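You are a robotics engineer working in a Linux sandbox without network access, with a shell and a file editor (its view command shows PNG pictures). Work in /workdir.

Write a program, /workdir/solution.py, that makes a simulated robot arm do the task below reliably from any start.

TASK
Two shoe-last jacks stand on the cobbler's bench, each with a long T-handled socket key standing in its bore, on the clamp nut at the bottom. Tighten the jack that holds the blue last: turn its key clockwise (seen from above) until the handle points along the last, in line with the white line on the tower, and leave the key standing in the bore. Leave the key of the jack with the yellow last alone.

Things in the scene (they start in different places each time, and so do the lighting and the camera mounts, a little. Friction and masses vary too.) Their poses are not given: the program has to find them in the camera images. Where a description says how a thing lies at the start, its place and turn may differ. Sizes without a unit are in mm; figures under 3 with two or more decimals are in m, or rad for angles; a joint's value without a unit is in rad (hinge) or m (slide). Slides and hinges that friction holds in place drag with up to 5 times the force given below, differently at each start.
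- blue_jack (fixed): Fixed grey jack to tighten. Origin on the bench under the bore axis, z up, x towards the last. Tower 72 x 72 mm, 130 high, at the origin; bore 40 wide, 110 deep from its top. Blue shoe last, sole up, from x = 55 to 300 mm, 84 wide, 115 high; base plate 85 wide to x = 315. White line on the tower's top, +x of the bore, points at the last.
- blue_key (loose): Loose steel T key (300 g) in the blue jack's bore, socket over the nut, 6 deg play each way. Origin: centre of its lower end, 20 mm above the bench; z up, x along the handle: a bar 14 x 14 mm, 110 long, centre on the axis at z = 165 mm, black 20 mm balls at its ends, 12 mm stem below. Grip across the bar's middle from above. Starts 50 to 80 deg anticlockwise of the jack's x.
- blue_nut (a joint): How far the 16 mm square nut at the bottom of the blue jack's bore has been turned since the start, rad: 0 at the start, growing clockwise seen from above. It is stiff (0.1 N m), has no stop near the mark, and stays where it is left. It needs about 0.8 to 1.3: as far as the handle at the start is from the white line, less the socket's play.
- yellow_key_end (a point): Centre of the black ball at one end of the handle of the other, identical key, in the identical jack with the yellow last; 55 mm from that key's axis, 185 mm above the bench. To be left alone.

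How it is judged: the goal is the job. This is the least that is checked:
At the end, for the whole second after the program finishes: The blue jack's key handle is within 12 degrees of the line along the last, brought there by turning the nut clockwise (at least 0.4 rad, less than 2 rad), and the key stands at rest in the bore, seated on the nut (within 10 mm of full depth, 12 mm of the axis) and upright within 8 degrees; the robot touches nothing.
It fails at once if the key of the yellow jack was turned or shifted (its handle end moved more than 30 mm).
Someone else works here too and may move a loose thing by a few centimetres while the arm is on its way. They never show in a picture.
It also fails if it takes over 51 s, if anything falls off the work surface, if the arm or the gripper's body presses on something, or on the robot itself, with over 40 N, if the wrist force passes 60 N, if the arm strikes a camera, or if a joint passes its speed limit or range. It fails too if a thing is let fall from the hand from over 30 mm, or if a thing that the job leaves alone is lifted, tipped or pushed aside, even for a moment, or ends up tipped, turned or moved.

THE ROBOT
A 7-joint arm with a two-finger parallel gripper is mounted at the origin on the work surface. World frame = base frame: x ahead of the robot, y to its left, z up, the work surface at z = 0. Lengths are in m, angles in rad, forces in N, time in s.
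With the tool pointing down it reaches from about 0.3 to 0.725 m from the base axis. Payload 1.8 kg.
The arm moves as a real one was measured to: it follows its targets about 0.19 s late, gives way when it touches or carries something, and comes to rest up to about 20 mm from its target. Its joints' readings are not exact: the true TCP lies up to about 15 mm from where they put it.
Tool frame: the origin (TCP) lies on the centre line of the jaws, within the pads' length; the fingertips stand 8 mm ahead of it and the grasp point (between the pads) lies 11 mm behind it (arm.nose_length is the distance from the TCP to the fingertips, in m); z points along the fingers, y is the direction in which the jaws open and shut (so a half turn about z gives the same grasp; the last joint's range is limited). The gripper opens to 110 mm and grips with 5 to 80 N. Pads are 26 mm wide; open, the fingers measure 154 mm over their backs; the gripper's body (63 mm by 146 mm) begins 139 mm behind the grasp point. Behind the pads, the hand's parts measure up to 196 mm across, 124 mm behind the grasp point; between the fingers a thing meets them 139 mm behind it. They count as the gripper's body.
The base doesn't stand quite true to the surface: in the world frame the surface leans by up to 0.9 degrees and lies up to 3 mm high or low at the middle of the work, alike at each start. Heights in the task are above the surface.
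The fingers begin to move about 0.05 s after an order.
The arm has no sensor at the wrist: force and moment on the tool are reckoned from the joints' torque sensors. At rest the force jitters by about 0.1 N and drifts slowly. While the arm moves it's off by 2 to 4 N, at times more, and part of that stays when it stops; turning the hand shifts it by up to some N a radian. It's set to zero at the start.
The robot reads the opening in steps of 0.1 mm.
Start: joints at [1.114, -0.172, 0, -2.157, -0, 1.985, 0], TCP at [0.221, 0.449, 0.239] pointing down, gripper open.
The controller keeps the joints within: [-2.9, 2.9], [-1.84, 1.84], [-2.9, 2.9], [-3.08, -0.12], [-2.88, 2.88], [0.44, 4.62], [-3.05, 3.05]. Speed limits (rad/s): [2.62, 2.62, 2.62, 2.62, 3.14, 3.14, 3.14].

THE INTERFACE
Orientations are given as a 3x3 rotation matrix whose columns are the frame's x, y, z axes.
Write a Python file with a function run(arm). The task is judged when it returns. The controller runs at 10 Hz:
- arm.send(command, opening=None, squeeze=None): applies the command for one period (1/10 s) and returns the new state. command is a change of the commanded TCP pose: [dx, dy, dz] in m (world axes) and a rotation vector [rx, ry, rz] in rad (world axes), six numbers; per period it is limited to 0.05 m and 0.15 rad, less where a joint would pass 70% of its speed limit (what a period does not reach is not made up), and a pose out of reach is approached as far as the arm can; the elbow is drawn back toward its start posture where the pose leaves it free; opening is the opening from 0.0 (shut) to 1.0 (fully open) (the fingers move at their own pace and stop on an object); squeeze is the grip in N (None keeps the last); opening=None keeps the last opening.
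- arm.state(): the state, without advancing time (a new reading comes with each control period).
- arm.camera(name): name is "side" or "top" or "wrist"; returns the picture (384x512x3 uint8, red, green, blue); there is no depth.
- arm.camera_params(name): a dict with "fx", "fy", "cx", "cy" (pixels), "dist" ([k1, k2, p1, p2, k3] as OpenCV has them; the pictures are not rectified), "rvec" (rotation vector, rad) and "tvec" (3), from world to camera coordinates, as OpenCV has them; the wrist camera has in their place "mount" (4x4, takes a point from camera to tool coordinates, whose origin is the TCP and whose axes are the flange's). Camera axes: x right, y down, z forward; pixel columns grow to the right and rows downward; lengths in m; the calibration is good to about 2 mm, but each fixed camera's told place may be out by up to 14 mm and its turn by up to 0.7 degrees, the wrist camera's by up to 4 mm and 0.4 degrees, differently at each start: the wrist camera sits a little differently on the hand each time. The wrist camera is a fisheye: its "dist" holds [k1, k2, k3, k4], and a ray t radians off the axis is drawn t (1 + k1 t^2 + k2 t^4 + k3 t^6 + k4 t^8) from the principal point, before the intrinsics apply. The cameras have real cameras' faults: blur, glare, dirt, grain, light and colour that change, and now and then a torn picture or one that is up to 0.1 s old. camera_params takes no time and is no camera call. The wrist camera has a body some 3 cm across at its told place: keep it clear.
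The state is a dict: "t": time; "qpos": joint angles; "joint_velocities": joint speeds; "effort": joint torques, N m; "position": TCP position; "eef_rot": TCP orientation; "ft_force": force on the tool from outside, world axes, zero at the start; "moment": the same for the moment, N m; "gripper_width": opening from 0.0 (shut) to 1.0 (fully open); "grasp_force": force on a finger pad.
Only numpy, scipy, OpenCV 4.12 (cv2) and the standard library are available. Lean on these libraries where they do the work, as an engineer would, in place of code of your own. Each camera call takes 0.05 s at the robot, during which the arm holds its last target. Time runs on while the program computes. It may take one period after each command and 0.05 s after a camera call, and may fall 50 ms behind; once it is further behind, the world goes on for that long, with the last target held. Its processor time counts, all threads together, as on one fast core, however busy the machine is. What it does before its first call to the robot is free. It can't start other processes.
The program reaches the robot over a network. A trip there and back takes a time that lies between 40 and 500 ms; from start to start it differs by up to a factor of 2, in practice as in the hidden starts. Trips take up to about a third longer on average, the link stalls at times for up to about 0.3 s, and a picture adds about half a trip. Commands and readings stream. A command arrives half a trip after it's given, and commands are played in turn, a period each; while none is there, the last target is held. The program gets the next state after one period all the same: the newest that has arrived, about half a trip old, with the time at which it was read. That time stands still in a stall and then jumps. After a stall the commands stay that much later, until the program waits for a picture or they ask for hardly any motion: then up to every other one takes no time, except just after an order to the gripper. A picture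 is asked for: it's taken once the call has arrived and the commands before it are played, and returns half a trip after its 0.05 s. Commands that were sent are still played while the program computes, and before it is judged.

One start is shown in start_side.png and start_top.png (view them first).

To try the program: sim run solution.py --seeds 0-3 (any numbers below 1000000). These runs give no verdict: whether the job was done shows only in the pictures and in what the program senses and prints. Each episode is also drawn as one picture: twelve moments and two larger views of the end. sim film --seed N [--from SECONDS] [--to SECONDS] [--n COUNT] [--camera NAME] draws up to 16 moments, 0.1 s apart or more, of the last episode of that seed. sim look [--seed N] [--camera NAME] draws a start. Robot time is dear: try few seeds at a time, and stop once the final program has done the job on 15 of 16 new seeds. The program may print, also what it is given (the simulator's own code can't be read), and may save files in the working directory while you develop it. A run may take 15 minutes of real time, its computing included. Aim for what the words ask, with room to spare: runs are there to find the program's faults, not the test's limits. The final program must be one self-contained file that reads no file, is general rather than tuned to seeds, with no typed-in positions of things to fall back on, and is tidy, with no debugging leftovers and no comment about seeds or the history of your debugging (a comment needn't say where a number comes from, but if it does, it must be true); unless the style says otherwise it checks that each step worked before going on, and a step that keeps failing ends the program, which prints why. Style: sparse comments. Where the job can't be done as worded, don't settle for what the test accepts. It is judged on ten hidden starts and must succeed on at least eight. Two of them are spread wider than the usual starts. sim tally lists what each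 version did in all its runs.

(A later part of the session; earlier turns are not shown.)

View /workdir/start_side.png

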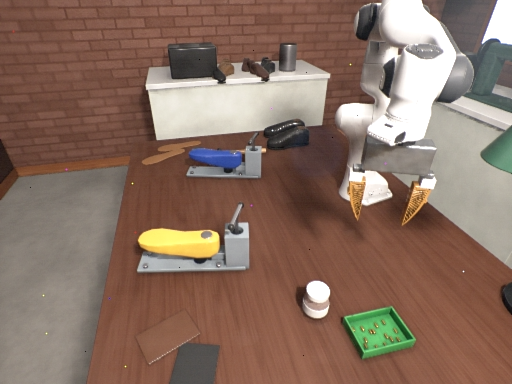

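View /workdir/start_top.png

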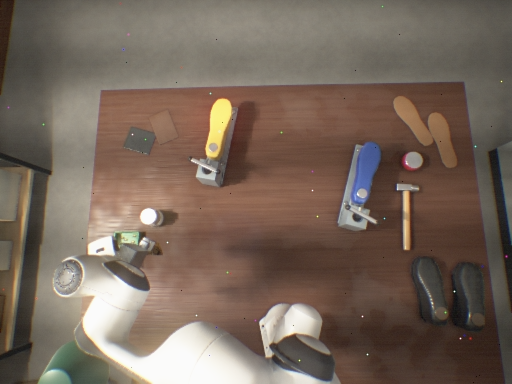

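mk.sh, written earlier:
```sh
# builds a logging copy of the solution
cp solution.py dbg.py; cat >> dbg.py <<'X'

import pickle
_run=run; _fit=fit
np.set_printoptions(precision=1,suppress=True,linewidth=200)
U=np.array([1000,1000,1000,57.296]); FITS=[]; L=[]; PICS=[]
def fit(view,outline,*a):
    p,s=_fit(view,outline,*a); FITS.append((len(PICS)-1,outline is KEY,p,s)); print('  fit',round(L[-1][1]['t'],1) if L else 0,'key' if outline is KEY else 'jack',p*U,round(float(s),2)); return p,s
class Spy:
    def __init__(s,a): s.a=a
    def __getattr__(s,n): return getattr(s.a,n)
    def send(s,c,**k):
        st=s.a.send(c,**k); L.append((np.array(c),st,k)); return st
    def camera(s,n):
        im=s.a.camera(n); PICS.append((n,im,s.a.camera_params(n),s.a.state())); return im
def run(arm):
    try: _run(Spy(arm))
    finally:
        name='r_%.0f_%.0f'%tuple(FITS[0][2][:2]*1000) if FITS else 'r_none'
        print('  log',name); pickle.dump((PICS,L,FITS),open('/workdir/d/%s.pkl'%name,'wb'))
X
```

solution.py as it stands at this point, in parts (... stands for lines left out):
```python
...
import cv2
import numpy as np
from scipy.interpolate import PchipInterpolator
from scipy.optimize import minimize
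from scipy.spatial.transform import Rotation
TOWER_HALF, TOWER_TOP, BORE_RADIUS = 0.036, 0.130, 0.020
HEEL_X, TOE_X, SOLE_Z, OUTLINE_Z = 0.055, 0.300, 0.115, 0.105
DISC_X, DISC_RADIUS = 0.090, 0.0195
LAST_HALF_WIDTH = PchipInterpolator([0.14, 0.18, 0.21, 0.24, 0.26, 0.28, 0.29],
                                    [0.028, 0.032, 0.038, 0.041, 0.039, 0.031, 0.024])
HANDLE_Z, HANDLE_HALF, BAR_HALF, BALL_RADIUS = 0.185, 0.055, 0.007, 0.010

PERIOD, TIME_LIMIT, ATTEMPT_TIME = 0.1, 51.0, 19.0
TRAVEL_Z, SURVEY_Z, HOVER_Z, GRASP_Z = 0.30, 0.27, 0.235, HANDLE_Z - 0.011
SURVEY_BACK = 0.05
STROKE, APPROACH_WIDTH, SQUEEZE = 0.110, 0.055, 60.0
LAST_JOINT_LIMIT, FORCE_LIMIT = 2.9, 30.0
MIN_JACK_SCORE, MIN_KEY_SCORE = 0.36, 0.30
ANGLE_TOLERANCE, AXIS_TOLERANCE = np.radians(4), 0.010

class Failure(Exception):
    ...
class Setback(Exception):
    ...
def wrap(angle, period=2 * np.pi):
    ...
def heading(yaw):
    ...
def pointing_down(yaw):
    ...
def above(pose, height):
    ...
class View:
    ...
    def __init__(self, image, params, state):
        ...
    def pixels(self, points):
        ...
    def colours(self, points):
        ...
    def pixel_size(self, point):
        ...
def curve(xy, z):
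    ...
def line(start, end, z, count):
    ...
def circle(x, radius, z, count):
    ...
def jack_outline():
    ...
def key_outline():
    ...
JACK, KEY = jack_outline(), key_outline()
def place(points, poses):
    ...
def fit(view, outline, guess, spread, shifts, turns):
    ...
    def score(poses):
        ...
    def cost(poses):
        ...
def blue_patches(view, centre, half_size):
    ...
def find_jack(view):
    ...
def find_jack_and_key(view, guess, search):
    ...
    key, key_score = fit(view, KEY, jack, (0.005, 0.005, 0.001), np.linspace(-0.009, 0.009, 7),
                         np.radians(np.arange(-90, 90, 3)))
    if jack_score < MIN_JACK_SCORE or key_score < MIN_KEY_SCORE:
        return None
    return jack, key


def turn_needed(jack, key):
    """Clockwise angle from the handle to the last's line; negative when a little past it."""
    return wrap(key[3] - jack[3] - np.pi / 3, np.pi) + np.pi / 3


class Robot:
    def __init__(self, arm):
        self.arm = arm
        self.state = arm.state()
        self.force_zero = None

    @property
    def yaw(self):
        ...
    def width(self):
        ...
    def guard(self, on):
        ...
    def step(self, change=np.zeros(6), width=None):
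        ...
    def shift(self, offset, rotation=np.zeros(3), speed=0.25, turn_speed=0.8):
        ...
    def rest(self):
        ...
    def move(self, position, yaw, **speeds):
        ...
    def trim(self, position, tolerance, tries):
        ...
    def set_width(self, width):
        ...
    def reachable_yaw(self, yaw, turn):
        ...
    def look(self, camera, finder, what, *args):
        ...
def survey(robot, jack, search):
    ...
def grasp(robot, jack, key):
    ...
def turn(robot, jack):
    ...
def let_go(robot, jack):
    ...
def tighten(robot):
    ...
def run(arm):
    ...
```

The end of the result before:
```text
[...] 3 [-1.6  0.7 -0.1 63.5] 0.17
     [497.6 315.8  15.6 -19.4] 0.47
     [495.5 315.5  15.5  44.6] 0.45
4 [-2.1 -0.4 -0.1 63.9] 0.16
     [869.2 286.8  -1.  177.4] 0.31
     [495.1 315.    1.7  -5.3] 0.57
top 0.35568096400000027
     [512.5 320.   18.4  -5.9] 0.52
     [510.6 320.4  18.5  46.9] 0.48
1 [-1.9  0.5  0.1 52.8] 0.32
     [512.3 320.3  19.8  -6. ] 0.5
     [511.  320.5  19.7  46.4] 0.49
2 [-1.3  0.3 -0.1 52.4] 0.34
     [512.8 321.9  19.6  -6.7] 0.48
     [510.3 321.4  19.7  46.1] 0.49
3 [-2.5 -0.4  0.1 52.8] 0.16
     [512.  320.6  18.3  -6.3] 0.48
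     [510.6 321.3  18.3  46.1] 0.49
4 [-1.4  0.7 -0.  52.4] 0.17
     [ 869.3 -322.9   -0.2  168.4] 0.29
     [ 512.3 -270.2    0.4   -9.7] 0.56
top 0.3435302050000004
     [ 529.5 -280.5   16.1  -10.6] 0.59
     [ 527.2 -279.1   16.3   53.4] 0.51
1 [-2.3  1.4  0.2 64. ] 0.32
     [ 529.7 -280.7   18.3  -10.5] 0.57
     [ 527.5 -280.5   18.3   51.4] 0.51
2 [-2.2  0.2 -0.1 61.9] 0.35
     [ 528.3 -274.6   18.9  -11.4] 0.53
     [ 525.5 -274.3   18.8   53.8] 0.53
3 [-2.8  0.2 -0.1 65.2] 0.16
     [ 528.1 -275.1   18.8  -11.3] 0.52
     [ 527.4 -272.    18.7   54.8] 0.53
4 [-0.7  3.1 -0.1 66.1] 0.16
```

```bash
cd /workdir; sed -i 's/HANDLE_Z - 0.011/HANDLE_Z - 0.015/' solution.py; sh mk.sh; sim run dbg.py --seeds 5
cat > lg.py <<'E'
import numpy as np,pickle,sys
np.set_printoptions(precision=1,suppress=True,linewidth=200)
P,L,F=pickle.load(open('d/'+sys.argv[1]+'.pkl','rb'))
for c,s,k in L[::int(sys.argv[4]) if len(sys.argv)>4 else 2]:
    if float(sys.argv[2])<s['t']<float(sys.argv[3]):
        R=s['eef_rot'];print('%.2f'%s['t'],c[:3]*1000,'%.1f'%(c[5]*57.3),s['position']*1000,'yaw %.1f'%(np.arctan2(R[1,0],R[0,0])*57.3),R[:2,2]*57.3,'F',s['ft_force'],'M %.2f'%s['moment'][2],'w %.1f'%(s['gripper_width']*110),'%.0f'%s['grasp_force'])
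E
```

```text
seed 5: ran (46.71 s, 0.41 s of it while the program computed)
  peaks (forces smoothed over 0.04 s; joint_speed as a share of its limit): {'wrist_N': 2.19, 'joint_speed': 0.3}
  printed:
      fit 0 jack [ 869.3 -322.9   -0.2  168.4] 0.29
      fit 0 jack [ 512.3 -270.2    0.4   -9.7] 0.56
      fit 7.9 jack [ 527.9 -282.2   19.6  -10.5] 0.57
      fit 7.9 key [ 525.9 -280.3   19.6   53.6] 0.45
    Turning: the handle is 64.0 deg from the line, 2.8 mm off the bore's axis
      fit 11.8 jack [ 528.5 -276.1   18.7  -11.1] 0.55
      fit 11.8 key [ 527.3 -274.2   18.6   54.8] 0.5
      fit 28.8 jack [ 528.5 -281.7   20.6  -10.6] 0.54
      fit 28.8 key [ 527.8 -280.3   20.6   -4.1] 0.47
    Turning: the handle is 6.4 deg from the line, 1.5 mm off the bore's axis
      fit 31.3 jack [ 529.7 -280.7   17.2  -10.6] 0.54
      fit 31.3 key [ 527.3 -279.5   17.2   -4.4] 0.5
      fit 44.6 jack [ 528.6 -281.4   19.7  -10.7] 0.54
      fit 44.6 key [ 527.3 -280.1   19.7   -5.2] 0.48
    Stopped: no time for another attempt: the handle is 5.5 deg from the line, 1.8 mm off the bore's axis
      log r_869_-323
seed 5 drawn, picture: /workdir/pics/film_6_5.png
1 run
```

```bash
cd /workdir; python3 lg.py r_869_-323 0 47 3
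```

```bash
cd /workdir; sim film --seed 5 --from 15 --to 26 --n 12 --camera wrist
```

View /workdir/pics/film_6_5.png

```text
0.58 [0.  0.  4.3] 0.0 [220.4 448.4 236. ] yaw 63.8 [-0.2 -0.3] F [ 0.1 -0.   0. ] M -0.01 w 110.1 0
0.88 [ 0.  0. 16.] 0.0 [220.4 448.4 236. ] yaw 63.8 [-0.1 -0.3] F [-0. -0. -0.] M 0.01 w 110.1 0
1.18 [0. 0. 0.] 0.0 [221.8 451.3 243.8] yaw 63.8 [-0. -0.] F [ 0.3 -1.6 -2. ] M 0.32 w 110.1 0
1.48 [0. 0. 0.] 0.0 [223.3 454.2 286.7] yaw 63.8 [0.2 0.5] F [ 0.9 -2.3  1. ] M 0.49 w 110.1 0
1.77 [0. 0. 0.] 0.0 [223.1 453.8 296.4] yaw 63.8 [0.3 0.6] F [ 0.3 -2.4 -0. ] M 0.49 w 110.1 0
2.09 [ 0.5 -1.5 -0. ] -0.2 [222.9 453.5 296.3] yaw 63.8 [0.3 0.6] F [ 0.3 -2.2 -0.1] M 0.46 w 110.1 0
2.39 [  3.5 -10.5  -0.2] -1.1 [222.9 453.5 296.4] yaw 63.8 [0.3 0.6] F [ 0.1 -2.2 -0.1] M 0.45 w 110.1 0
2.68 [  6.3 -18.7  -0.4] -1.9 [224.8 450.9 296. ] yaw 63.5 [0.1 0.4] F [-0.1 -2.4 -0. ] M 0.57 w 110.1 0
3.00 [  8.5 -25.4  -0.6] -2.6 [238.5 425.1 295.5] yaw 60.7 [-0.5  0.1] F [ 2.   0.1 -0.4] M 0.16 w 110.1 0
3.27 [ 10.1 -30.2  -0.7] -3.1 [257.5 374.2 296.6] yaw 55.7 [-0.9  0.2] F [-0.6 -0.3 -0.3] M 0.17 w 110.1 0
3.59 [ 11.  -32.7  -0.7] -3.4 [287.1 291.2 296.4] yaw 47.6 [-1.   0.1] F [ 1.  -0.6  0.1] M 0.21 w 110.1 0
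3.88 [ 11.  -32.7  -0.7] -3.4 [317.6 199.9 294.9] yaw 37.7 [-0.9  0.1] F [ 0.7 -0.2  2. ] M 0.07 w 110.1 0
4.19 [ 10.1 -30.2  -0.7] -3.1 [349.1  99.9 292.5] yaw 26.5 [-0.5  0.5] F [ 1.4 -0.9 -0.3] M 0.12 w 110.1 0
4.49 [  8.5 -25.4  -0.6] -2.6 [368.    1.  286.6] yaw 16.6 [-0.9  0.9] F [3.2 0.5 1.3] M -0.56 w 110.1 0
4.79 [  6.3 -18.7  -0.4] -1.9 [393.2 -86.9 286.7] yaw 7.4 [-0.2  1.4] F [ 4.4 -2.  -0.2] M -0.41 w 110.1 0
5.09 [  3.5 -10.5  -0.2] -1.1 [ 417.9 -166.1  284.5] yaw -0.4 [-0.4  0.3] F [ 4.  -0.3  0.7] M -0.65 w 110.1 0
5.38 [ 0.5 -1.5 -0. ] -0.2 [ 436.7 -220.4  283. ] yaw -6.1 [-0.7  0.3] F [ 5.2 -1.5 -0.6] M -0.79 w 110.1 0
5.67 [0. 0. 0.] 0.0 [ 449.1 -255.1  281.3] yaw -9.6 [-1.   0.1] F [ 5.  -4.1 -1.5] M -0.55 w 110.1 0
5.99 [0. 0. 0.] 0.0 [ 454.8 -266.1  280.3] yaw -10.6 [-1.2 -0.2] F [ 4.9 -2.8  0.3] M -0.63 w 110.1 0
6.29 [0. 0. 0.] 0.0 [ 455.6 -265.4  281.1] yaw -10.7 [-1.1 -0.3] F [ 4.8 -3.  -0.1] M -0.60 w 110.1 0
6.59 [0. 0. 0.] 0.0 [ 455.4 -265.8  281.4] yaw -10.7 [-1.1 -0.3] F [ 4.9 -2.6  0.1] M -0.68 w 110.1 0
6.89 [0. 0. 0.] 0.0 [ 455.3 -265.7  281.2] yaw -10.7 [-1.1 -0.3] F [ 5.1 -2.8  0.1] M -0.69 w 110.1 0
7.19 [0. 0. 0.] 0.0 [ 455.2 -265.8  281.2] yaw -10.7 [-1.2 -0.3] F [ 5.2 -2.8  0. ] M -0.68 w 110.1 0
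7.49 [0. 0. 0.] 0.0 [ 455.1 -265.8  281.2] yaw -10.7 [-1.2 -0.3] F [ 5.1 -2.8 -0.1] M -0.66 w 110.1 0
7.79 [0. 0. 0.] 0.0 [ 455.1 -265.9  281.2] yaw -10.7 [-1.2 -0.3] F [ 4.9 -2.9  0. ] M -0.65 w 110.1 0
8.73 [ 1.6 -0.3 -0.6] 1.4 [ 454.9 -266.1  281.1] yaw -10.7 [-1.2 -0.3] F [ 5.1 -2.7 -0.1] M -0.68 w 110.1 0
9.04 [ 4.4 -0.9 -1.6] 4.0 [ 455.  -266.   281.1] yaw -10.5 [-1.2 -0.3] F [ 4.8 -2.6  0. ] M -0.67 w 110.1 0
9.34 [ 6.  -1.2 -2.2] 5.4 [ 458.4 -265.8  279.8] yaw -5.7 [-1.2 -0.2] F [ 4.5 -2.4  2.2] M -0.59 w 110.1 0
9.64 [ 6.  -1.2 -2.2] 5.4 [ 469.6 -267.2  275.2] yaw 6.0 [-1.3 -0. ] F [ 3.6 -1.4  1.7] M -0.36 w 110.1 0
9.93 [ 4.4 -0.9 -1.6] 4.0 [ 486.2 -270.4  268.2] yaw 21.3 [-1.2  0.1] F [ 3.3 -1.4  0. ] M -0.14 w 110.1 0
10.23 [ 1.6 -0.3 -0.6] 1.4 [ 502.8 -274.   261.3] yaw 36.4 [-1.3  0.2] F [ 3.5 -0.6 -0.5] M -0.12 w 110.1 0
10.54 [0. 0. 0.] 0.0 [ 516.5 -277.3  256.1] yaw 48.4 [-1.3  0.3] F [ 2.   0.6 -0.5] M -0.17 w 110.1 0
10.84 [0. 0. 0.] 0.0 [ 522.9 -279.3  253.7] yaw 53.0 [-1.3  0.3] F [ 1.4 -0.4  1.2] M 0.06 w 110.1 0
11.12 [0. 0. 0.] 0.0 [ 523.8 -279.6  254.2] yaw 53.5 [-1.2  0.3] F [ 1.6 -0.7  0.9] M 0.15 w 110.1 0
11.43 [0. 0. 0.] 0.0 [ 524.  -279.3  254.2] yaw 53.5 [-1.1  0.4] F [ 1.7 -0.8  0.8] M 0.13 w 110.1 0
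11.74 [0. 0. 0.] 0.0 [ 524.1 -279.1  254.2] yaw 53.5 [-1.1  0.4] F [ 1.7 -0.6  0.9] M 0.13 w 110.1 0
12.53 [ 0.   0.1 -1. ] 0.0 [ 524.3 -278.9  254.2] yaw 53.5 [-1.1  0.5] F [ 1.5 -0.8  0.8] M 0.15 w 110.1 0
12.83 [ 0.3  0.4 -5.9] 0.1 [ 524.4 -278.8  254.2] yaw 53.5 [-1.1  0.5] F [ 1.5 -0.8  0.8] M 0.17 w 68.8 0
13.13 [ 0.4  0.6 -7.9] 0.1 [ 524.9 -278.6  252.4] yaw 53.6 [-1.1  0.6] F [ 1.2 -1.2  0.5] M 0.25 w 55.0 0
13.44 [ 0.3  0.4 -5.9] 0.1 [ 529.9 -279.7  237.5] yaw 53.9 [-0.9  0.4] F [ 1.5 -2.4  0.1] M 0.47 w 55.0 0
13.74 [ 0.   0.1 -1. ] 0.0 [ 531.4 -278.3  212.8] yaw 54.3 [-0.7  0.3] F [ 1.5 -2.2 -0.7] M 0.46 w 55.0 0
14.03 [0. 0. 0.] 0.0 [ 531.4 -276.7  195.6] yaw 54.6 [-0.5  0.2] F [ 2.  -1.9  1.4] M 0.39 w 55.0 0
14.34 [0. 0. 0.] 0.0 [ 531.3 -276.2  191.5] yaw 54.7 [-0.4  0.2] F [ 1.9 -1.3  1. ] M 0.31 w 55.0 0
14.64 [-1.   0.5 -0.7] 0.0 [ 531.5 -276.3  191.6] yaw 54.7 [-0.3  0.2] F [ 1.8 -1.4  0.8] M 0.28 w 55.0 0
14.94 [0. 0. 0.] 0.0 [ 531.5 -276.2  191.5] yaw 54.7 [-0.3  0.2] F [ 1.5 -1.4  1.1] M 0.29 w 55.0 0
15.24 [0. 0. 0.] 0.0 [ 530.8 -275.8  189.4] yaw 54.7 [-0.4  0.3] F [ 0.7 -1.2  1.1] M 0.26 w 55.0 0
15.55 [0. 0. 0.] 0.0 [ 530.3 -275.5  188.1] yaw 54.7 [-0.4  0.3] F [ 1.2 -1.1  0.7] M 0.22 w 55.0 0
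15.84 [-0.8  0.3  0.1] 0.0 [ 530.4 -275.4  188.1] yaw 54.7 [-0.4  0.3] F [ 1.2 -1.   0.6] M 0.21 w 55.0 0
16.13 [0. 0. 0.] 0.0 [ 530.4 -275.4  188.2] yaw 54.7 [-0.4  0.3] F [ 1.1 -1.1  0.5] M 0.22 w 55.0 0
16.43 [0. 0. 0.] 0.0 [ 529.9 -275.3  187.5] yaw 54.7 [-0.4  0.4] F [ 1.5 -1.3  0.3] M 0.26 w 55.0 0
16.74 [0. 0. 0.] 0.0 [ 529.7 -275.2  187.1] yaw 54.7 [-0.4  0.4] F [ 1.8 -1.1  0.5] M 0.25 w 55.0 0
17.04 [-0.6  0.2  0.4] 0.0 [ 529.7 -275.1  187.1] yaw 54.7 [-0.4  0.4] F [ 1.6 -1.4  0.7] M 0.28 w 55.0 0
17.35 [0. 0. 0.] 0.0 [ 529.7 -275.1  187.1] yaw 54.7 [-0.4  0.4] F [ 1.6 -1.2  0.6] M 0.25 w 55.0 0
17.64 [0. 0. 0.] 0.0 [ 529.5 -275.2  186.9] yaw 54.7 [-0.5  0.4] F [ 1.5 -1.2  0.4] M 0.25 w 55.0 0
17.93 [0. 0. 0.] 0.0 [ 529.5 -275.1  186.8] yaw 54.7 [-0.5  0.4] F [ 1.6 -1.4  0.3] M 0.27 w 55.0 0
18.23 [0. 0. 0.] 0.0 [ 529.5 -275.1  186.8] yaw 54.7 [-0.4  0.4] F [ 1.6 -1.4  0.3] M 0.28 w 54.4 0
18.53 [0. 0. 0.] 0.0 [ 529.5 -275.1  186.8] yaw 54.7 [-0.4  0.4] F [ 1.6 -1.3  0.3] M 0.26 w 21.7 0
18.84 [0. 0. 0.] 0.0 [ 529.8 -275.3  186.8] yaw 54.7 [-0.4  0.4] F [ 1.2 -1.4  0.2] M 0.27 w 11.3 60
19.12 [0. 0. 0.] -0.2 [ 529.8 -275.3  186.8] yaw 54.7 [-0.4  0.4] F [ 1.2 -1.4  0.2] M 0.26 w 11.3 60
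19.44 [0. 0. 0.] -1.1 [ 529.8 -275.3  186.8] yaw 54.7 [-0.4  0.4] F [ 1.1 -1.3  0.3] M 0.25 w 11.3 60
19.73 [0. 0. 0.] -1.9 [ 529.7 -275.5  186.8] yaw 54.7 [-0.4  0.4] F [ 1.5 -1.1  0.8] M 0.25 w 11.3 60
20.03 [0. 0. 0.] -2.6 [ 529.6 -276.1  186.8] yaw 53.2 [-0.3  0.4] F [ 1.8 -1.2  0.6] M 0.31 w 11.3 60
20.34 [0. 0. 0.] -3.0 [ 529.8 -276.2  186.8] yaw 47.7 [-0.3  0.4] F [ 1.1 -0.5  0.8] M 0.28 w 11.3 60
20.63 [0. 0. 0.] -3.2 [ 530.  -276.2  186.8] yaw 41.2 [-0.3  0.3] F [ 2.4 -1.2  0.7] M 0.71 w 11.3 60
20.94 [0. 0. 0.] -3.1 [ 530.5 -276.5  186.8] yaw 32.2 [-0.1  0.3] F [ 2.4 -1.9  1.2] M 0.74 w 11.3 60
21.23 [0. 0. 0.] -2.8 [ 531.1 -276.9  186.8] yaw 22.8 [-0.   0.2] F [ 4.5 -2.9  1.6] M 0.49 w 11.3 60
21.53 [0. 0. 0.] -2.2 [ 531.6 -277.1  186.8] yaw 13.4 [0.1 0.2] F [ 4.7 -2.3  0.6] M 0.09 w 11.3 60
21.84 [0. 0. 0.] -1.4 [ 532.  -277.3  186.8] yaw 4.8 [0.1 0.1] F [ 4.3 -2.5 -0.3] M -0.04 w 11.3 60
22.13 [0. 0. 0.] -0.5 [ 532.1 -277.8  186.8] yaw -1.7 [0.2 0.1] F [ 4.  -2.4 -0.7] M -0.10 w 11.3 60
22.44 [0. 0. 0.] 0.0 [ 532.1 -278.   186.8] yaw -6.2 [0.2 0.1] F [ 4.7 -2.8 -0.1] M -0.25 w 11.3 60
22.71 [0. 0. 0.] 0.0 [ 532.1 -278.1  186.8] yaw -7.7 [0.2 0.1] F [ 4.  -2.7 -0.5] M -0.18 w 11.3 60
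23.04 [0. 0. 0.] -0.3 [ 532.1 -278.1  186.8] yaw -8.0 [0.2 0.1] F [ 4.1 -2.6 -0.6] M -0.18 w 11.3 60
23.34 [0. 0. 0.] -0.8 [ 532.1 -278.1  186.8] yaw -8.0 [0.2 0.1] F [ 4.  -2.5 -0.4] M -0.18 w 11.3 60
23.63 [0. 0. 0.] 0.0 [ 532.1 -278.2  186.8] yaw -9.1 [0.2 0.1] F [ 3.7 -2.9 -0.9] M -0.11 w 11.3 60
23.94 [0. 0. 0.] 0.0 [ 532.  -278.4  186.8] yaw -10.9 [0.2 0. ] F [ 3.9 -4.2 -1.1] M -0.02 w 11.3 60
24.22 [0. 0. 0.] 0.0 [ 532.1 -278.4  186.8] yaw -11.2 [0.2 0. ] F [ 3.7 -4.3 -0.9] M 0.06 w 11.3 60
24.54 [0. 0. 0.] 0.0 [ 532.1 -278.4  186.8] yaw -11.3 [0.2 0. ] F [ 3.1 -2.1 -0.2] M -0.40 w 14.1 1
24.84 [0. 0. 0.] 0.0 [ 532.  -278.   186.6] yaw -12.2 [0.2 0. ] F [ 3.9 -3.  -0.2] M -0.49 w 39.4 0
25.12 [0. 0. 0.] 0.0 [ 532.1 -277.8  186.5] yaw -12.3 [0.2 0. ] F [ 4.  -3.1 -0.3] M -0.50 w 54.8 0
25.43 [0.  0.  1.6] 0.0 [ 532.2 -277.6  186.5] yaw -12.3 [0.2 0. ] F [ 3.9 -3.2 -0.4] M -0.48 w 55.0 0
25.74 [0.  0.  9.4] 0.0 [ 532.3 -277.4  186.6] yaw -12.3 [0.2 0. ] F [ 3.7 -3.2 -0.2] M -0.44 w 55.0 0
26.04 [0.  0.  9.4] 0.0 [ 533.2 -277.6  190.1] yaw -12.3 [ 0.5 -0.1] F [ 4.1 -2.8 -1.3] M -0.53 w 55.0 0
26.34 [0.  0.  1.6] 0.0 [ 532.6 -276.7  213.2] yaw -12.3 [ 1.1 -0.4] F [ 4.9 -2.2 -1.1] M -0.78 w 55.0 0
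26.63 [0. 0. 0.] 0.0 [ 532.4 -276.2  243.4] yaw -12.2 [ 1.4 -0.5] F [ 3.8 -0.6  0.4] M -0.69 w 55.0 0
26.92 [0. 0. 0.] 0.0 [ 532.7 -276.3  252.1] yaw -12.2 [ 1.4 -0.5] F [ 3.3 -0.3  0.3] M -0.59 w 105.9 0
27.23 [-3.5  0.6  2.5] 0.1 [ 532.4 -275.9  252. ] yaw -12.2 [ 1.4 -0.4] F [ 3.6 -0.8  0.1] M -0.62 w 110.1 0
27.53 [-13.2   2.4   9.2] 0.3 [ 532.4 -275.8  252. ] yaw -12.2 [ 1.4 -0.4] F [ 3.6 -0.7  0.1] M -0.59 w 110.1 0
27.84 [0. 0. 0.] 0.0 [ 525.1 -272.4  257.1] yaw -12.3 [ 0.7 -0. ] F [ 4.1 -2.  -1.6] M -0.48 w 110.1 0
28.13 [0. 0. 0.] 0.0 [ 498.  -266.8  287.9] yaw -12.9 [0.  0.2] F [ 3.5 -2.5 -0.5] M -0.57 w 110.1 0
28.43 [0. 0. 0.] 0.0 [ 486.9 -263.1  295.8] yaw -13.0 [0.  0.2] F [ 4.8 -2.5 -0.2] M -0.63 w 110.1 0
28.74 [0. 0. 0.] 0.0 [ 485.  -262.1  292.8] yaw -13.0 [-0.3  0.4] F [ 3.8 -1.8  0.7] M -0.60 w 110.1 0
29.59 [ 3.7 -1.6 -3.2] 0.8 [ 485.  -262.1  292.8] yaw -13.0 [-0.3  0.4] F [ 3.8 -1.9  0.6] M -0.58 w 110.1 0
29.91 [ 7.4 -3.2 -6.5] 1.6 [ 485.  -262.1  292.8] yaw -13.0 [-0.3  0.4] F [ 3.7 -1.9  0.8] M -0.56 w 110.1 0
30.21 [ 3.7 -1.6 -3.2] 0.8 [ 485.6 -262.4  287.5] yaw -11.0 [-0.6  0.5] F [ 3.9 -1.9  0.9] M -0.59 w 110.1 0
30.51 [0. 0. 0.] 0.0 [ 499.  -269.2  265.8] yaw -7.2 [-0.7  0.5] F [ 4.9 -0.9  0.7] M -0.84 w 110.1 0
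30.81 [0. 0. 0.] 0.0 [ 511.4 -274.6  252.9] yaw -4.9 [-0.8  0.4] F [ 3.9 -1.  -0. ] M -0.54 w 110.1 0
31.11 [0. 0. 0.] 0.0 [ 513.7 -275.8  254.3] yaw -4.6 [-0.6  0.3] F [ 4.  -0.7 -0.6] M -0.62 w 110.1 0
31.92 [0. 0. 0.] 0.0 [ 513.8 -275.9  254.6] yaw -4.6 [-0.6  0.3] F [ 3.8 -0.7 -0.7] M -0.61 w 110.1 0
32.23 [ 0.9 -0.2 -4.6] 0.0 [ 513.9 -275.9  254.6] yaw -4.6 [-0.6  0.3] F [ 3.8 -0.7 -0.6] M -0.62 w 107.0 0
32.52 [ 1.6 -0.4 -7.9] 0.0 [ 513.9 -275.9  254.4] yaw -4.6 [-0.6  0.3] F [ 3.8 -0.8 -0.4] M -0.61 w 55.3 0
32.82 [ 1.4 -0.4 -7.2] 0.0 [ 518.4 -277.9  246.5] yaw -4.6 [-0.5  0.2] F [ 3.7 -1.1  0. ] M -0.54 w 55.0 0
33.10 [ 0.6 -0.2 -2.9] 0.0 [ 524.5 -280.5  224.4] yaw -4.5 [-0.4  0.1] F [ 5.3 -0.9  0.2] M -0.86 w 55.0 0
33.42 [0. 0. 0.] 0.0 [ 528.7 -282.   200.2] yaw -4.4 [-0.3  0.1] F [ 4.8 -1.3 -0.6] M -0.72 w 55.0 0
33.72 [0. 0. 0.] 0.0 [ 530.2 -282.5  190.4] yaw -4.3 [-0.3  0. ] F [ 4.3 -2.4 -1. ] M -0.48 w 55.0 0
33.94 [-0.3  0.3 -0.3] 0.0 [ 530.5 -282.6  190.3] yaw -4.3 [-0.3 -0. ] F [ 4.6 -2.2 -0.6] M -0.58 w 55.0 0
34.33 [-0.3  0.3 -0.3] 0.0 [ 530.5 -282.6  190.4] yaw -4.3 [-0.3 -0. ] F [ 4.6 -2.1 -0.5] M -0.60 w 55.0 0
34.62 [0. 0. 0.] 0.0 [ 530.4 -282.3  189.2] yaw -4.3 [-0.3  0. ] F [ 4.6 -2.1 -0.4] M -0.60 w 55.0 0
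34.92 [0. 0. 0.] 0.0 [ 529.7 -281.5  187.2] yaw -4.3 [-0.3  0. ] F [ 4.4 -1.9 -0.4] M -0.58 w 55.0 0
35.21 [-0.6  0.5 -0. ] 0.0 [ 529.7 -281.5  187.2] yaw -4.3 [-0.3  0. ] F [ 4.3 -2.  -0.4] M -0.56 w 55.0 0
35.51 [0. 0. 0.] 0.0 [ 529.7 -281.5  187.2] yaw -4.3 [-0.3  0. ] F [ 4.3 -1.8 -0.3] M -0.56 w 55.0 0
35.83 [0. 0. 0.] 0.0 [ 529.3 -281.2  186.4] yaw -4.3 [-0.4  0.1] F [ 4.1 -1.8 -0.4] M -0.53 w 55.0 0
36.09 [0. 0. 0.] 0.0 [ 529.2 -281.   186. ] yaw -4.3 [-0.4  0.1] F [ 4.3 -1.6 -0.4] M -0.58 w 55.0 0
36.42 [0. 0. 0.] 0.0 [ 529.2 -281.   186. ] yaw -4.3 [-0.4  0.1] F [ 4.3 -1.6 -0.4] M -0.62 w 55.0 0
36.73 [0. 0. 0.] 0.0 [ 529.2 -281.   186. ] yaw -4.3 [-0.4  0.1] F [ 4.3 -1.4 -0.5] M -0.61 w 31.1 0
37.02 [0. 0. 0.] 0.0 [ 529.2 -281.2  185.9] yaw -4.2 [-0.4  0. ] F [ 4.1 -1.4 -0.2] M -0.57 w 11.3 60
37.19 [0. 0. 0.] 0.0 [ 529.2 -281.2  185.9] yaw -4.2 [-0.4  0. ] F [ 4.2 -1.5 -0.3] M -0.56 w 11.3 60
37.62 [0. 0. 0.] -1.6 [ 529.2 -281.1  185.9] yaw -4.2 [-0.4  0. ] F [ 4.2 -1.5 -0.3] M -0.55 w 11.3 60
37.92 [0. 0. 0.] -0.4 [ 529.2 -281.1  185.9] yaw -4.2 [-0.4  0. ] F [ 4.2 -1.5 -0.3] M -0.54 w 11.3 60
38.23 [0. 0. 0.] 0.0 [ 529.2 -281.2  186. ] yaw -6.4 [-0.4  0. ] F [ 3.7 -1.3  0.1] M -0.48 w 11.3 60
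38.52 [0. 0. 0.] 0.0 [ 529.2 -281.2  186. ] yaw -8.2 [-0.4  0. ] F [ 3.6 -1.7 -0.4] M -0.39 w 11.3 60
38.82 [0. 0. 0.] -0.2 [ 529.3 -281.2  186. ] yaw -8.3 [-0.4  0. ] F [ 3.5 -1.9 -0.6] M -0.35 w 11.3 60
39.12 [0. 0. 0.] -0.6 [ 529.2 -281.2  185.9] yaw -8.3 [-0.4  0. ] F [ 3.5 -1.9 -0.6] M -0.35 w 11.3 60
39.42 [0. 0. 0.] 0.0 [ 529.2 -281.2  185.9] yaw -8.9 [-0.4  0. ] F [ 3.4 -1.8 -0.8] M -0.25 w 11.3 60
39.73 [0. 0. 0.] 0.0 [ 529.2 -281.2  185.9] yaw -10.0 [-0.4  0. ] F [ 3.4 -1.8 -0.5] M -0.07 w 11.3 60
40.02 [0. 0. 0.] 0.0 [ 529.2 -281.2  186. ] yaw -10.1 [-0.4  0. ] F [ 3.3 -1.6 -0.5] M -0.07 w 11.3 60
40.33 [0. 0. 0.] 0.0 [ 529.2 -281.2  185.9] yaw -10.1 [-0.4  0. ] F [ 3.3 -1.6 -0.5] M -0.07 w 11.3 60
40.62 [0. 0. 0.] 0.0 [ 529.2 -281.1  185.9] yaw -10.8 [-0.4  0. ] F [ 3.5 -2.2 -0.3] M -0.42 w 35.8 0
40.93 [0. 0. 0.] 0.0 [ 529.2 -281.1  185.9] yaw -10.8 [-0.4  0. ] F [ 3.  -2.6  0.2] M -0.38 w 54.8 0
41.23 [0.  0.  1.6] 0.0 [ 529.2 -281.2  185.9] yaw -10.8 [-0.4  0. ] F [ 3.4 -2.4  0.4] M -0.44 w 55.0 0
41.52 [0.  0.  9.2] 0.0 [ 529.2 -281.1  185.9] yaw -10.8 [-0.4  0. ] F [ 3.6 -2.2  0.4] M -0.46 w 55.0 0
41.83 [0.  0.  9.2] 0.0 [ 529.4 -281.2  186.7] yaw -10.8 [-0.3 -0. ] F [ 3.5 -2.3 -0.3] M -0.45 w 55.0 0
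42.12 [0.  0.  1.6] 0.0 [ 532.8 -283.   206.6] yaw -10.8 [ 0.6 -0.5] F [ 3.4 -2.5 -0.7] M -0.41 w 55.0 0
42.42 [0. 0. 0.] 0.0 [ 532.9 -283.   238.2] yaw -10.8 [ 0.9 -0.6] F [ 3.  -2.8 -0.6] M -0.33 w 55.0 0
42.72 [0. 0. 0.] 0.0 [ 533.2 -283.1  248.2] yaw -10.8 [ 1.  -0.7] F [ 1.7 -2.8 -0.2] M -0.08 w 105.2 0
43.02 [-3.5  0.8  2.6] 0.0 [ 532.7 -282.9  248.1] yaw -10.8 [ 0.9 -0.6] F [ 1.9 -2.7 -0.3] M -0.10 w 110.1 0
43.31 [-13.1   2.9   9.8] 0.1 [ 532.8 -282.9  248.1] yaw -10.8 [ 0.9 -0.6] F [ 1.9 -2.8 -0.5] M -0.11 w 110.1 0
43.62 [0. 0. 0.] 0.0 [ 527.2 -280.2  252. ] yaw -10.9 [ 0.4 -0.3] F [ 3.  -2.2 -1.3] M -0.24 w 110.1 0
43.92 [0. 0. 0.] 0.0 [ 499.7 -274.7  284.5] yaw -11.7 [-0.2  0. ] F [ 2.8 -2.9  0.6] M -0.37 w 110.1 0
44.20 [0. 0. 0.] 0.0 [ 487.2 -270.8  295.2] yaw -12.0 [0. 0.] F [ 4.1 -3.7 -0.1] M -0.52 w 110.1 0
44.52 [0. 0. 0.] 0.0 [ 484.6 -269.4  291.3] yaw -12.0 [-0.4  0.2] F [ 4.5 -3.9  0.5] M -0.51 w 110.1 0
```

```text
picture: /workdir/pics/part_0_5.png
```

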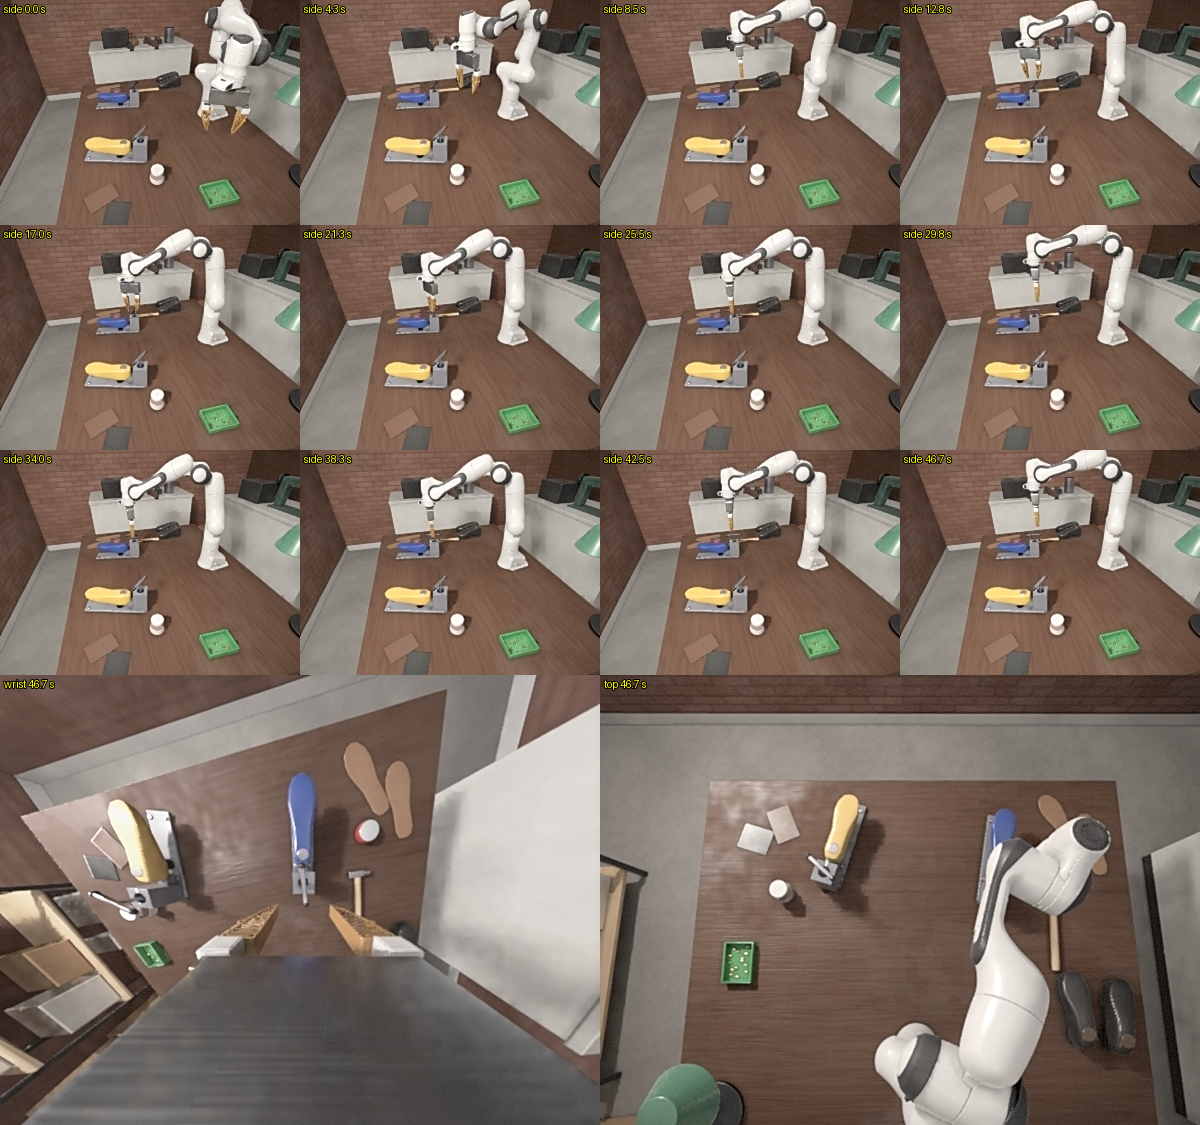

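View /workdir/pics/part_0_5.png

```bash
cd /workdir; cat > sh.py <<'E'
from solution import *
import pickle,sys
def tiles(name,idx=None,size=450,S=4):
    P,L,F=pickle.load(open(name,'rb')); out=[]
    for i,p in enumerate(P):
        if p[0]!='wrist' or (idx is not None and i not in idx and i-len(P) not in idx): continue
        v=View(*p[1:]); big=cv2.resize(p[1][...,::-1],None,fx=S,fy=S,interpolation=cv2.INTER_CUBIC); c=None
        for j,iskey,pose,s in F:
            if j!=i: continue
            c=pose[:3]+[0.01,0,.17]
            for u in v.pixels(place((KEY if iskey else JACK)[:,:3],pose[None]))[0]: cv2.circle(big,tuple(np.round((u+.5)*S-.5).astype(int).tolist()),1,(0,0,255) if iskey else (0,255,0),-1)
        u=v.pixels(c[None])[0]*S if c is not None else (250*S,210*S)
        out.append(cv2.getRectSubPix(big,(size,size),(float(u[0]),float(u[1]))))
    return out
def sheet(T,n):
    T=T+[T[0]*0]*(-len(T)%n); cv2.imwrite('m.png',np.vstack([np.hstack(T[i:i+n]) for i in range(0,len(T),n)]))
if __name__=='__main__':
    sheet(sum([tiles('d/%s.pkl'%n) for n in sys.argv[1:]],[]),4)
E
python3 sh.py r_869_-323
```

View /workdir/m.png

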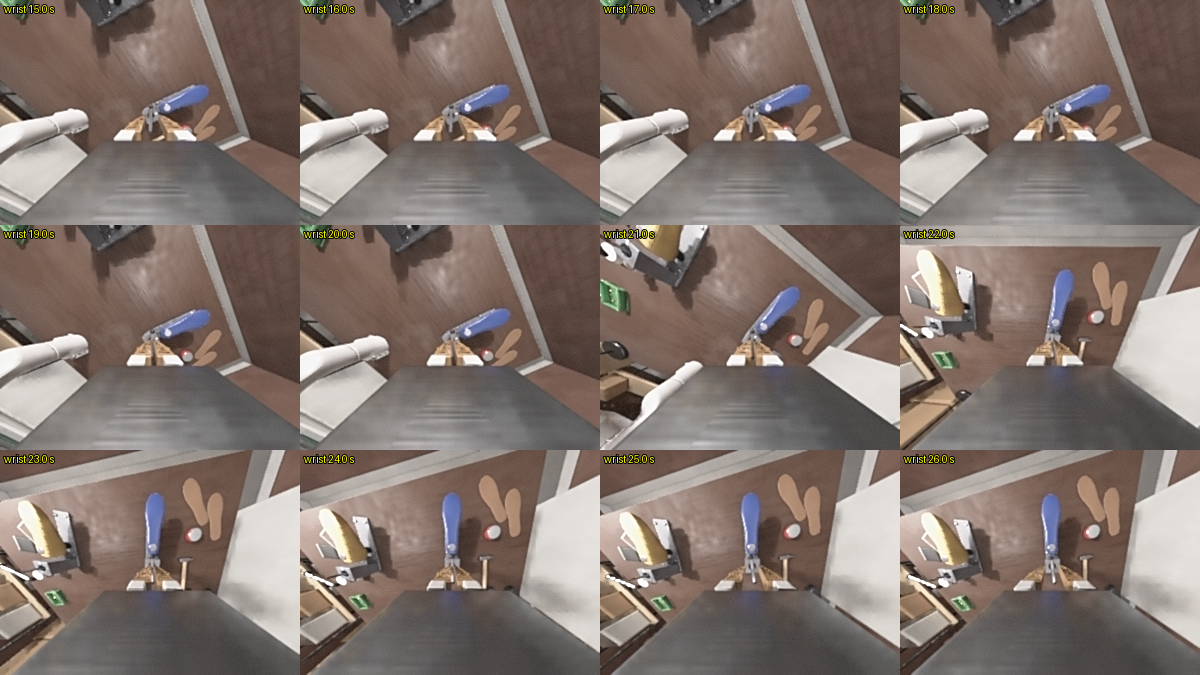

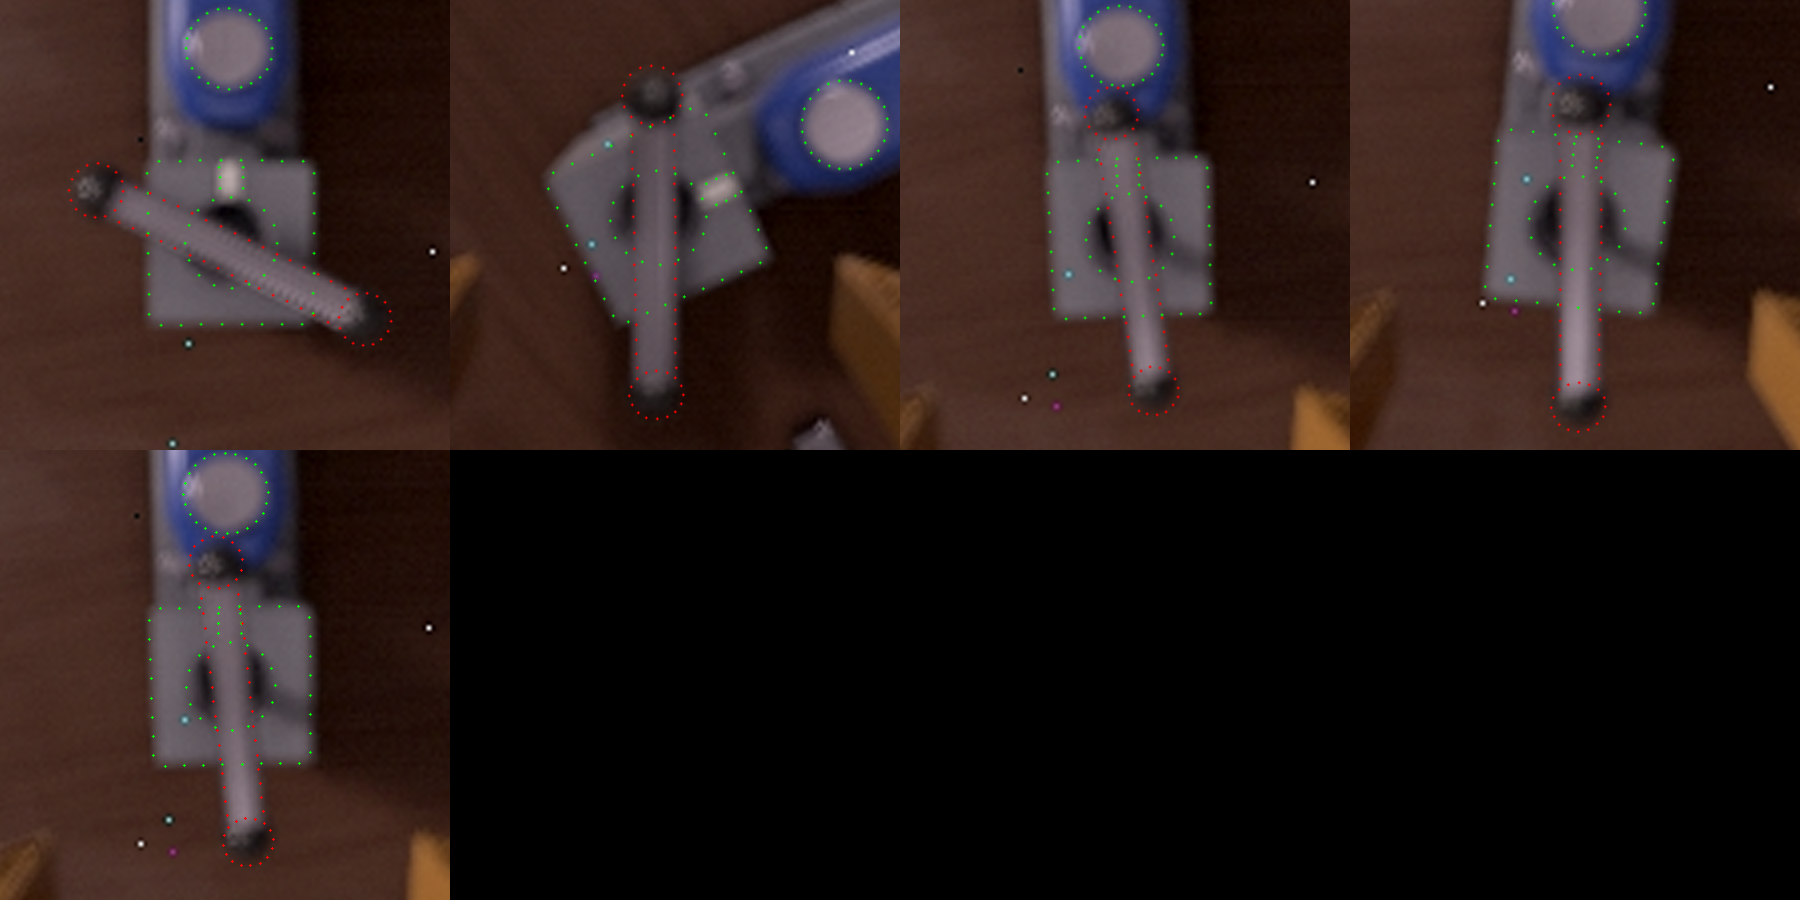

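```bash
cd /workdir; python3 - <<'E'
s=open('solution.py').read()
a=s.index('PERIOD, TIME_LIMIT'); b=s.index('def wrap')
s=s[:a]+'''PERIOD, TIME_LIMIT, ATTEMPT_TIME, NUDGE_TIME = 0.1, 51.0, 23.0, 13.0
TRAVEL_Z, SURVEY_Z, HOVER_Z, GRASP_Z = 0.30, 0.27, 0.235, HANDLE_Z - 0.015
SURVEY_BACK = 0.05
STROKE, OPEN_WIDTH, SQUEEZE = 0.110, 0.080, 70.0
LAST_JOINT_LIMIT, FORCE_LIMIT = 2.8, 25.0
MIN_JACK_SCORE, MIN_KEY_SCORE = 0.36, 0.30
WIND_UP, MAX_NUDGE = np.radians(5), np.radians(15)
ANGLE_AIM, ANGLE_TOLERANCE, AXIS_TOLERANCE = np.radians(2), np.radians(4), 0.008


class Failure(Exception):
    pass


'''+s[b:]
s=s[:s.index('class Robot')]+'''def eased(duration):
    """Smooth progress from 0 to 1, one value per control period."""
    return (1 - np.cos(np.linspace(0, np.pi, int(duration / PERIOD) + 5)))[:, None] / 2


def cylindrical(position):
    return np.array([np.hypot(position[0], position[1]), np.arctan2(position[1], position[0]), position[2]])


class Robot:
    def __init__(self, arm):
        self.arm = arm
        self.state = arm.state()
        self.force_zero = None

    @property
    def position(self):
        return self.state["position"]

    @property
    def yaw(self):
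        return np.arctan2(self.state["eef_rot"][1, 0], self.state["eef_rot"][0, 0])

    @property
    def width(self):
        return self.state["gripper_width"] * STROKE

    @property
    def time_left(self):
        return TIME_LIMIT - self.state["t"]

    def guard(self, on):
        self.force_zero = self.state["ft_force"].copy() if on else None

    def step(self, change=np.zeros(6), width=None):
        self.state = self.arm.send(change, opening=None if width is None else width / STROKE, squeeze=SQUEEZE)
        if self.force_zero is not None:
            force = np.linalg.norm(self.state["ft_force"] - self.force_zero)
            if force > FORCE_LIMIT:
                raise Failure(f"the hand met a force of {force:.0f} N")

    def rest(self):
        """Waits out the link's and the arm's lag, until the readings stand still."""
        readings = {}
        for count in range(20):
            self.step()
            readings[self.state["t"]] = np.r_[self.position, 0.2 * self.state["eef_rot"][:, 0], self.width]
            recent = list(readings.values())[-3:]
            if count >= 6 and len(recent) == 3 and np.ptp(recent, axis=0).max() < 0.0008:
                return

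    def follow(self, path):
        for change in np.diff(path, axis=0):
            self.step(change)
        self.rest()

    def shift(self, offset, speed=0.1):
        self.follow(eased(np.linalg.norm(offset) / speed) * np.r_[offset, 0, 0, 0])

    def turn_clockwise(self, angle):
        self.follow(eased(abs(angle) / 0.45) * [0, 0, 0, 0, 0, -angle])

    def move(self, position, yaw, speed):
        """Moves along an arc about the base, which keeps the hand clear of it."""
        rotation = Rotation.from_matrix(pointing_down(yaw) @ self.state["eef_rot"].T).as_rotvec()
        progress = eased(max(np.linalg.norm(position - self.position) / speed, np.linalg.norm(rotation) / 0.8))
        radius, bearing, z = ((1 - progress) * cylindrical(self.position) + progress * cylindrical(position)).T
        self.follow(np.c_[radius * np.cos(bearing), radius * np.sin(bearing), z, progress * rotation])

    def trim(self, position):
        """Works off the error with which the arm came to rest; returns what is left of it."""
        for _ in range(3):
            error = position - self.position
            if np.linalg.norm(error[:2]) < 0.0035 and abs(error[2]) < 0.005:
                break
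            self.shift(0.9 * error)
        return np.linalg.norm(position - self.position)

    def set_width(self, width):
        for between in np.linspace(self.width, width, 5)[1:]:
            self.step(width=between)
        self.rest()

    def reachable_yaw(self, yaw, turn):
        """A hand angle along the given line that leaves the last joint room for a clockwise turn."""
        preferred = self.yaw + clockwise_gap(yaw, self.yaw)
        for choice in (preferred, preferred - np.pi):
            joint = self.state["qpos"][6] - (choice - self.yaw)
            if max(abs(joint), abs(joint + turn)) < LAST_JOINT_LIMIT:
                return choice
        raise Failure("the wrist cannot reach the handle's angle")

    def look(self, camera, finder, *args):
        for _ in range(3):
            image = self.arm.camera(camera)
            self.state = self.arm.state()
            found = finder(View(image, self.arm.camera_params(camera), self.state), *args)
            if found is not None:
                return found
        raise Failure(f"the blue jack or its key cannot be made out in the {camera} camera")


def survey(robot, jack, search):
    """Looks down on the key with the hand drawn back, so that the fingers hide nothing."""
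    robot.move(above(jack, SURVEY_Z) - SURVEY_BACK * heading(jack[3]), jack[3], speed=0.25)
    return robot.look("wrist", find_jack_and_key, jack, search)


def straddle(robot, jack, key):
    """Brings the open jaws down on either side of the bar's middle."""
    yaw = robot.reachable_yaw(key[3], turn_needed(jack, key))
    robot.move(above(key, HOVER_Z), yaw, speed=0.1)
    jack, key = robot.look("wrist", find_jack_and_key, jack, 0.006)
    robot.guard(True)
    robot.step(width=OPEN_WIDTH)
    robot.move(above(key, GRASP_Z), yaw + wrap(key[3] - yaw, np.pi), speed=0.07)
    miss = robot.trim(above(key, GRASP_Z))
    if miss > 0.009:
        raise Failure(f"the hand stopped {miss * 1000:.0f} mm from the bar's middle")
    return jack, key


def release(robot):
    for _ in range(3):
        if robot.width > OPEN_WIDTH - 0.01:
            return
        robot.set_width(OPEN_WIDTH)
    raise Failure("the gripper does not open")


def grip_and_turn(robot, angle):
    robot.set_width(0.0)
    if not 0.007 < robot.width < 0.020:
        raise Failure(f"the jaws shut to {robot.width * 1000:.0f} mm, which is not the bar")
    robot.turn_clockwise(angle)
    release(robot)


def turn_key(robot, jack, key):
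    """The wrist and the soft fingers wind up under load, so the handle is checked with the jaws open."""
    angle = turn_needed(jack, key)
    grip_and_turn(robot, angle + WIND_UP * (angle > 0))
    while robot.time_left > NUDGE_TIME:
        jack, key = robot.look("wrist", find_jack_and_key, jack, 0.006)
        angle = turn_needed(jack, key)
        if angle < ANGLE_AIM:
            return
        grip_and_turn(robot, min(angle, MAX_NUDGE))


def withdraw(robot, jack):
    robot.guard(False)
    release(robot)
    robot.shift([0, 0, above(jack, HOVER_Z)[2] - robot.position[2]])
    robot.step(width=STROKE)


def tighten(robot):
    jack = robot.look("top", find_jack)
    robot.shift([0, 0, TRAVEL_Z - robot.position[2]], speed=0.25)
    jack, key = survey(robot, jack, 0.036)
    while True:
        angle, off_axis = turn_needed(jack, key), np.linalg.norm((key - jack)[:2])
        status = f"the handle is {np.degrees(angle):.1f} deg from the line and {off_axis * 1000:.1f} mm off the axis"
        if abs(angle) < ANGLE_TOLERANCE and off_axis < AXIS_TOLERANCE:
            return status
        if robot.time_left < ATTEMPT_TIME:
            raise Failure(f"no time for another attempt; {status}")
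        print(f"Turning: {status}")
        try:
            jack, key = straddle(robot, jack, key)
            turn_key(robot, jack, key)
        except Failure as failure:
            print(f"Backing off: {failure}")
        withdraw(robot, jack)
        jack, key = survey(robot, jack, 0.009)


def run(arm):
    try:
        print(f"Done: {tighten(Robot(arm))}")
    except Failure as failure:
        print(f"Stopped: {failure}")
'''
s=s.replace('''def turn_needed(jack, key):
    """Clockwise angle from the handle to the last's line; negative when a little past it."""
    return wrap(key[3] - jack[3] - np.pi / 3, np.pi) + np.pi / 3
''','''def clockwise_gap(start, end):
    """Clockwise angle from one line to another; negative when up to 30 degrees past it."""
    return wrap(start - end - np.pi / 3, np.pi) + np.pi / 3


def turn_needed(jack, key):
    return clockwise_gap(key[3], jack[3])
''')
open('solution.py','w').write(s)
E
sed -i "s/FITS\[0\]\[2\]/max(FITS[:2],key=lambda f:f[3])[2]/" mk.sh; sh mk.sh; sim run dbg.py --seeds 5-6;
```

```text
seed 5: ran (29.25 s, 0.46 s of it while the program computed)
  peaks (forces smoothed over 0.04 s; joint_speed as a share of its limit): {'wrist_N': 2.14, 'joint_speed': 0.31}
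  printed:
      fit 0 jack [ 869.3 -322.9   -0.2  168.4] 0.29
      fit 0 jack [ 512.3 -270.2    0.4   -9.7] 0.56
      fit 6.0 jack [ 527.  -282.7   19.6  -10.4] 0.57
      fit 6.0 key [ 525.5 -280.9   19.6   54.2] 0.45
    Turning: the handle is 64.6 deg from the line and 2.3 mm off the axis
      fit 9.2 jack [ 528.7 -275.5   18.9  -11.2] 0.55
      fit 9.2 key [ 527.1 -274.1   18.8   54.2] 0.49
      fit 19.1 jack [ 529.6 -280.3   14.7  -10.6] 0.53
      fit 19.1 key [ 525.1 -278.9   14.7   -5.8] 0.52
      fit 23.1 jack [ 528.8 -280.2   15.5  -10.7] 0.53
      fit 23.1 key [ 527.  -281.2   15.2   -8.9] 0.52
      fit 27.2 jack [ 528.5 -281.4   19.5  -10.7] 0.54
      fit 27.2 key [ 528.  -280.3   19.5   -8.2] 0.47
    Done: the handle is 2.4 deg from the line and 1.2 mm off the axis
      log r_512_-270
seed 6: ran (29.51 s, 0.4 s of it while the program computed)
  peaks (forces smoothed over 0.04 s; joint_speed as a share of its limit): {'wrist_N': 2.13, 'joint_speed': 0.31}
  printed:
      fit 0 jack [869.2 286.8  -1.  177.4] 0.31
      fit 0 jack [495.1 315.    1.7  -5.3] 0.57
      fit 4.4 jack [510.9 320.9  19.8  -6.1] 0.52
      fit 4.4 key [509.3 321.2  19.8  46.5] 0.45
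    Turning: the handle is 52.6 deg from the line and 1.6 mm off the axis
      fit 7.2 jack [512.9 320.8  17.7  -6.1] 0.48
      fit 7.2 key [510.6 321.6  17.8  47.3] 0.5
      fit 16.3 jack [511.4 321.1  16.5  -6.3] 0.46
      fit 16.3 key [512.8 322.9  16.3  -3.4] 0.46
      fit 20.1 jack [511.7 320.3  16.2  -6.1] 0.46
      fit 20.1 key [513.1 316.9  16.2  -4. ] 0.43
      fit 23.9 jack [511.8 320.   16.5  -6.1] 0.46
      fit 23.9 key [511.4 316.5  16.4  -5. ] 0.43
      fit 27.7 jack [511.9 321.3  19.2  -6.2] 0.49
      fit 27.7 key [510.9 319.7  19.3  -6.9] 0.45
    Done: the handle is -0.7 deg from the line and 1.9 mm off the axis
      log r_495_315
seed 5 drawn, picture: /workdir/pics/film_8_5.png
seed 6 drawn, picture: /workdir/pics/film_8_6.png
2 run
```

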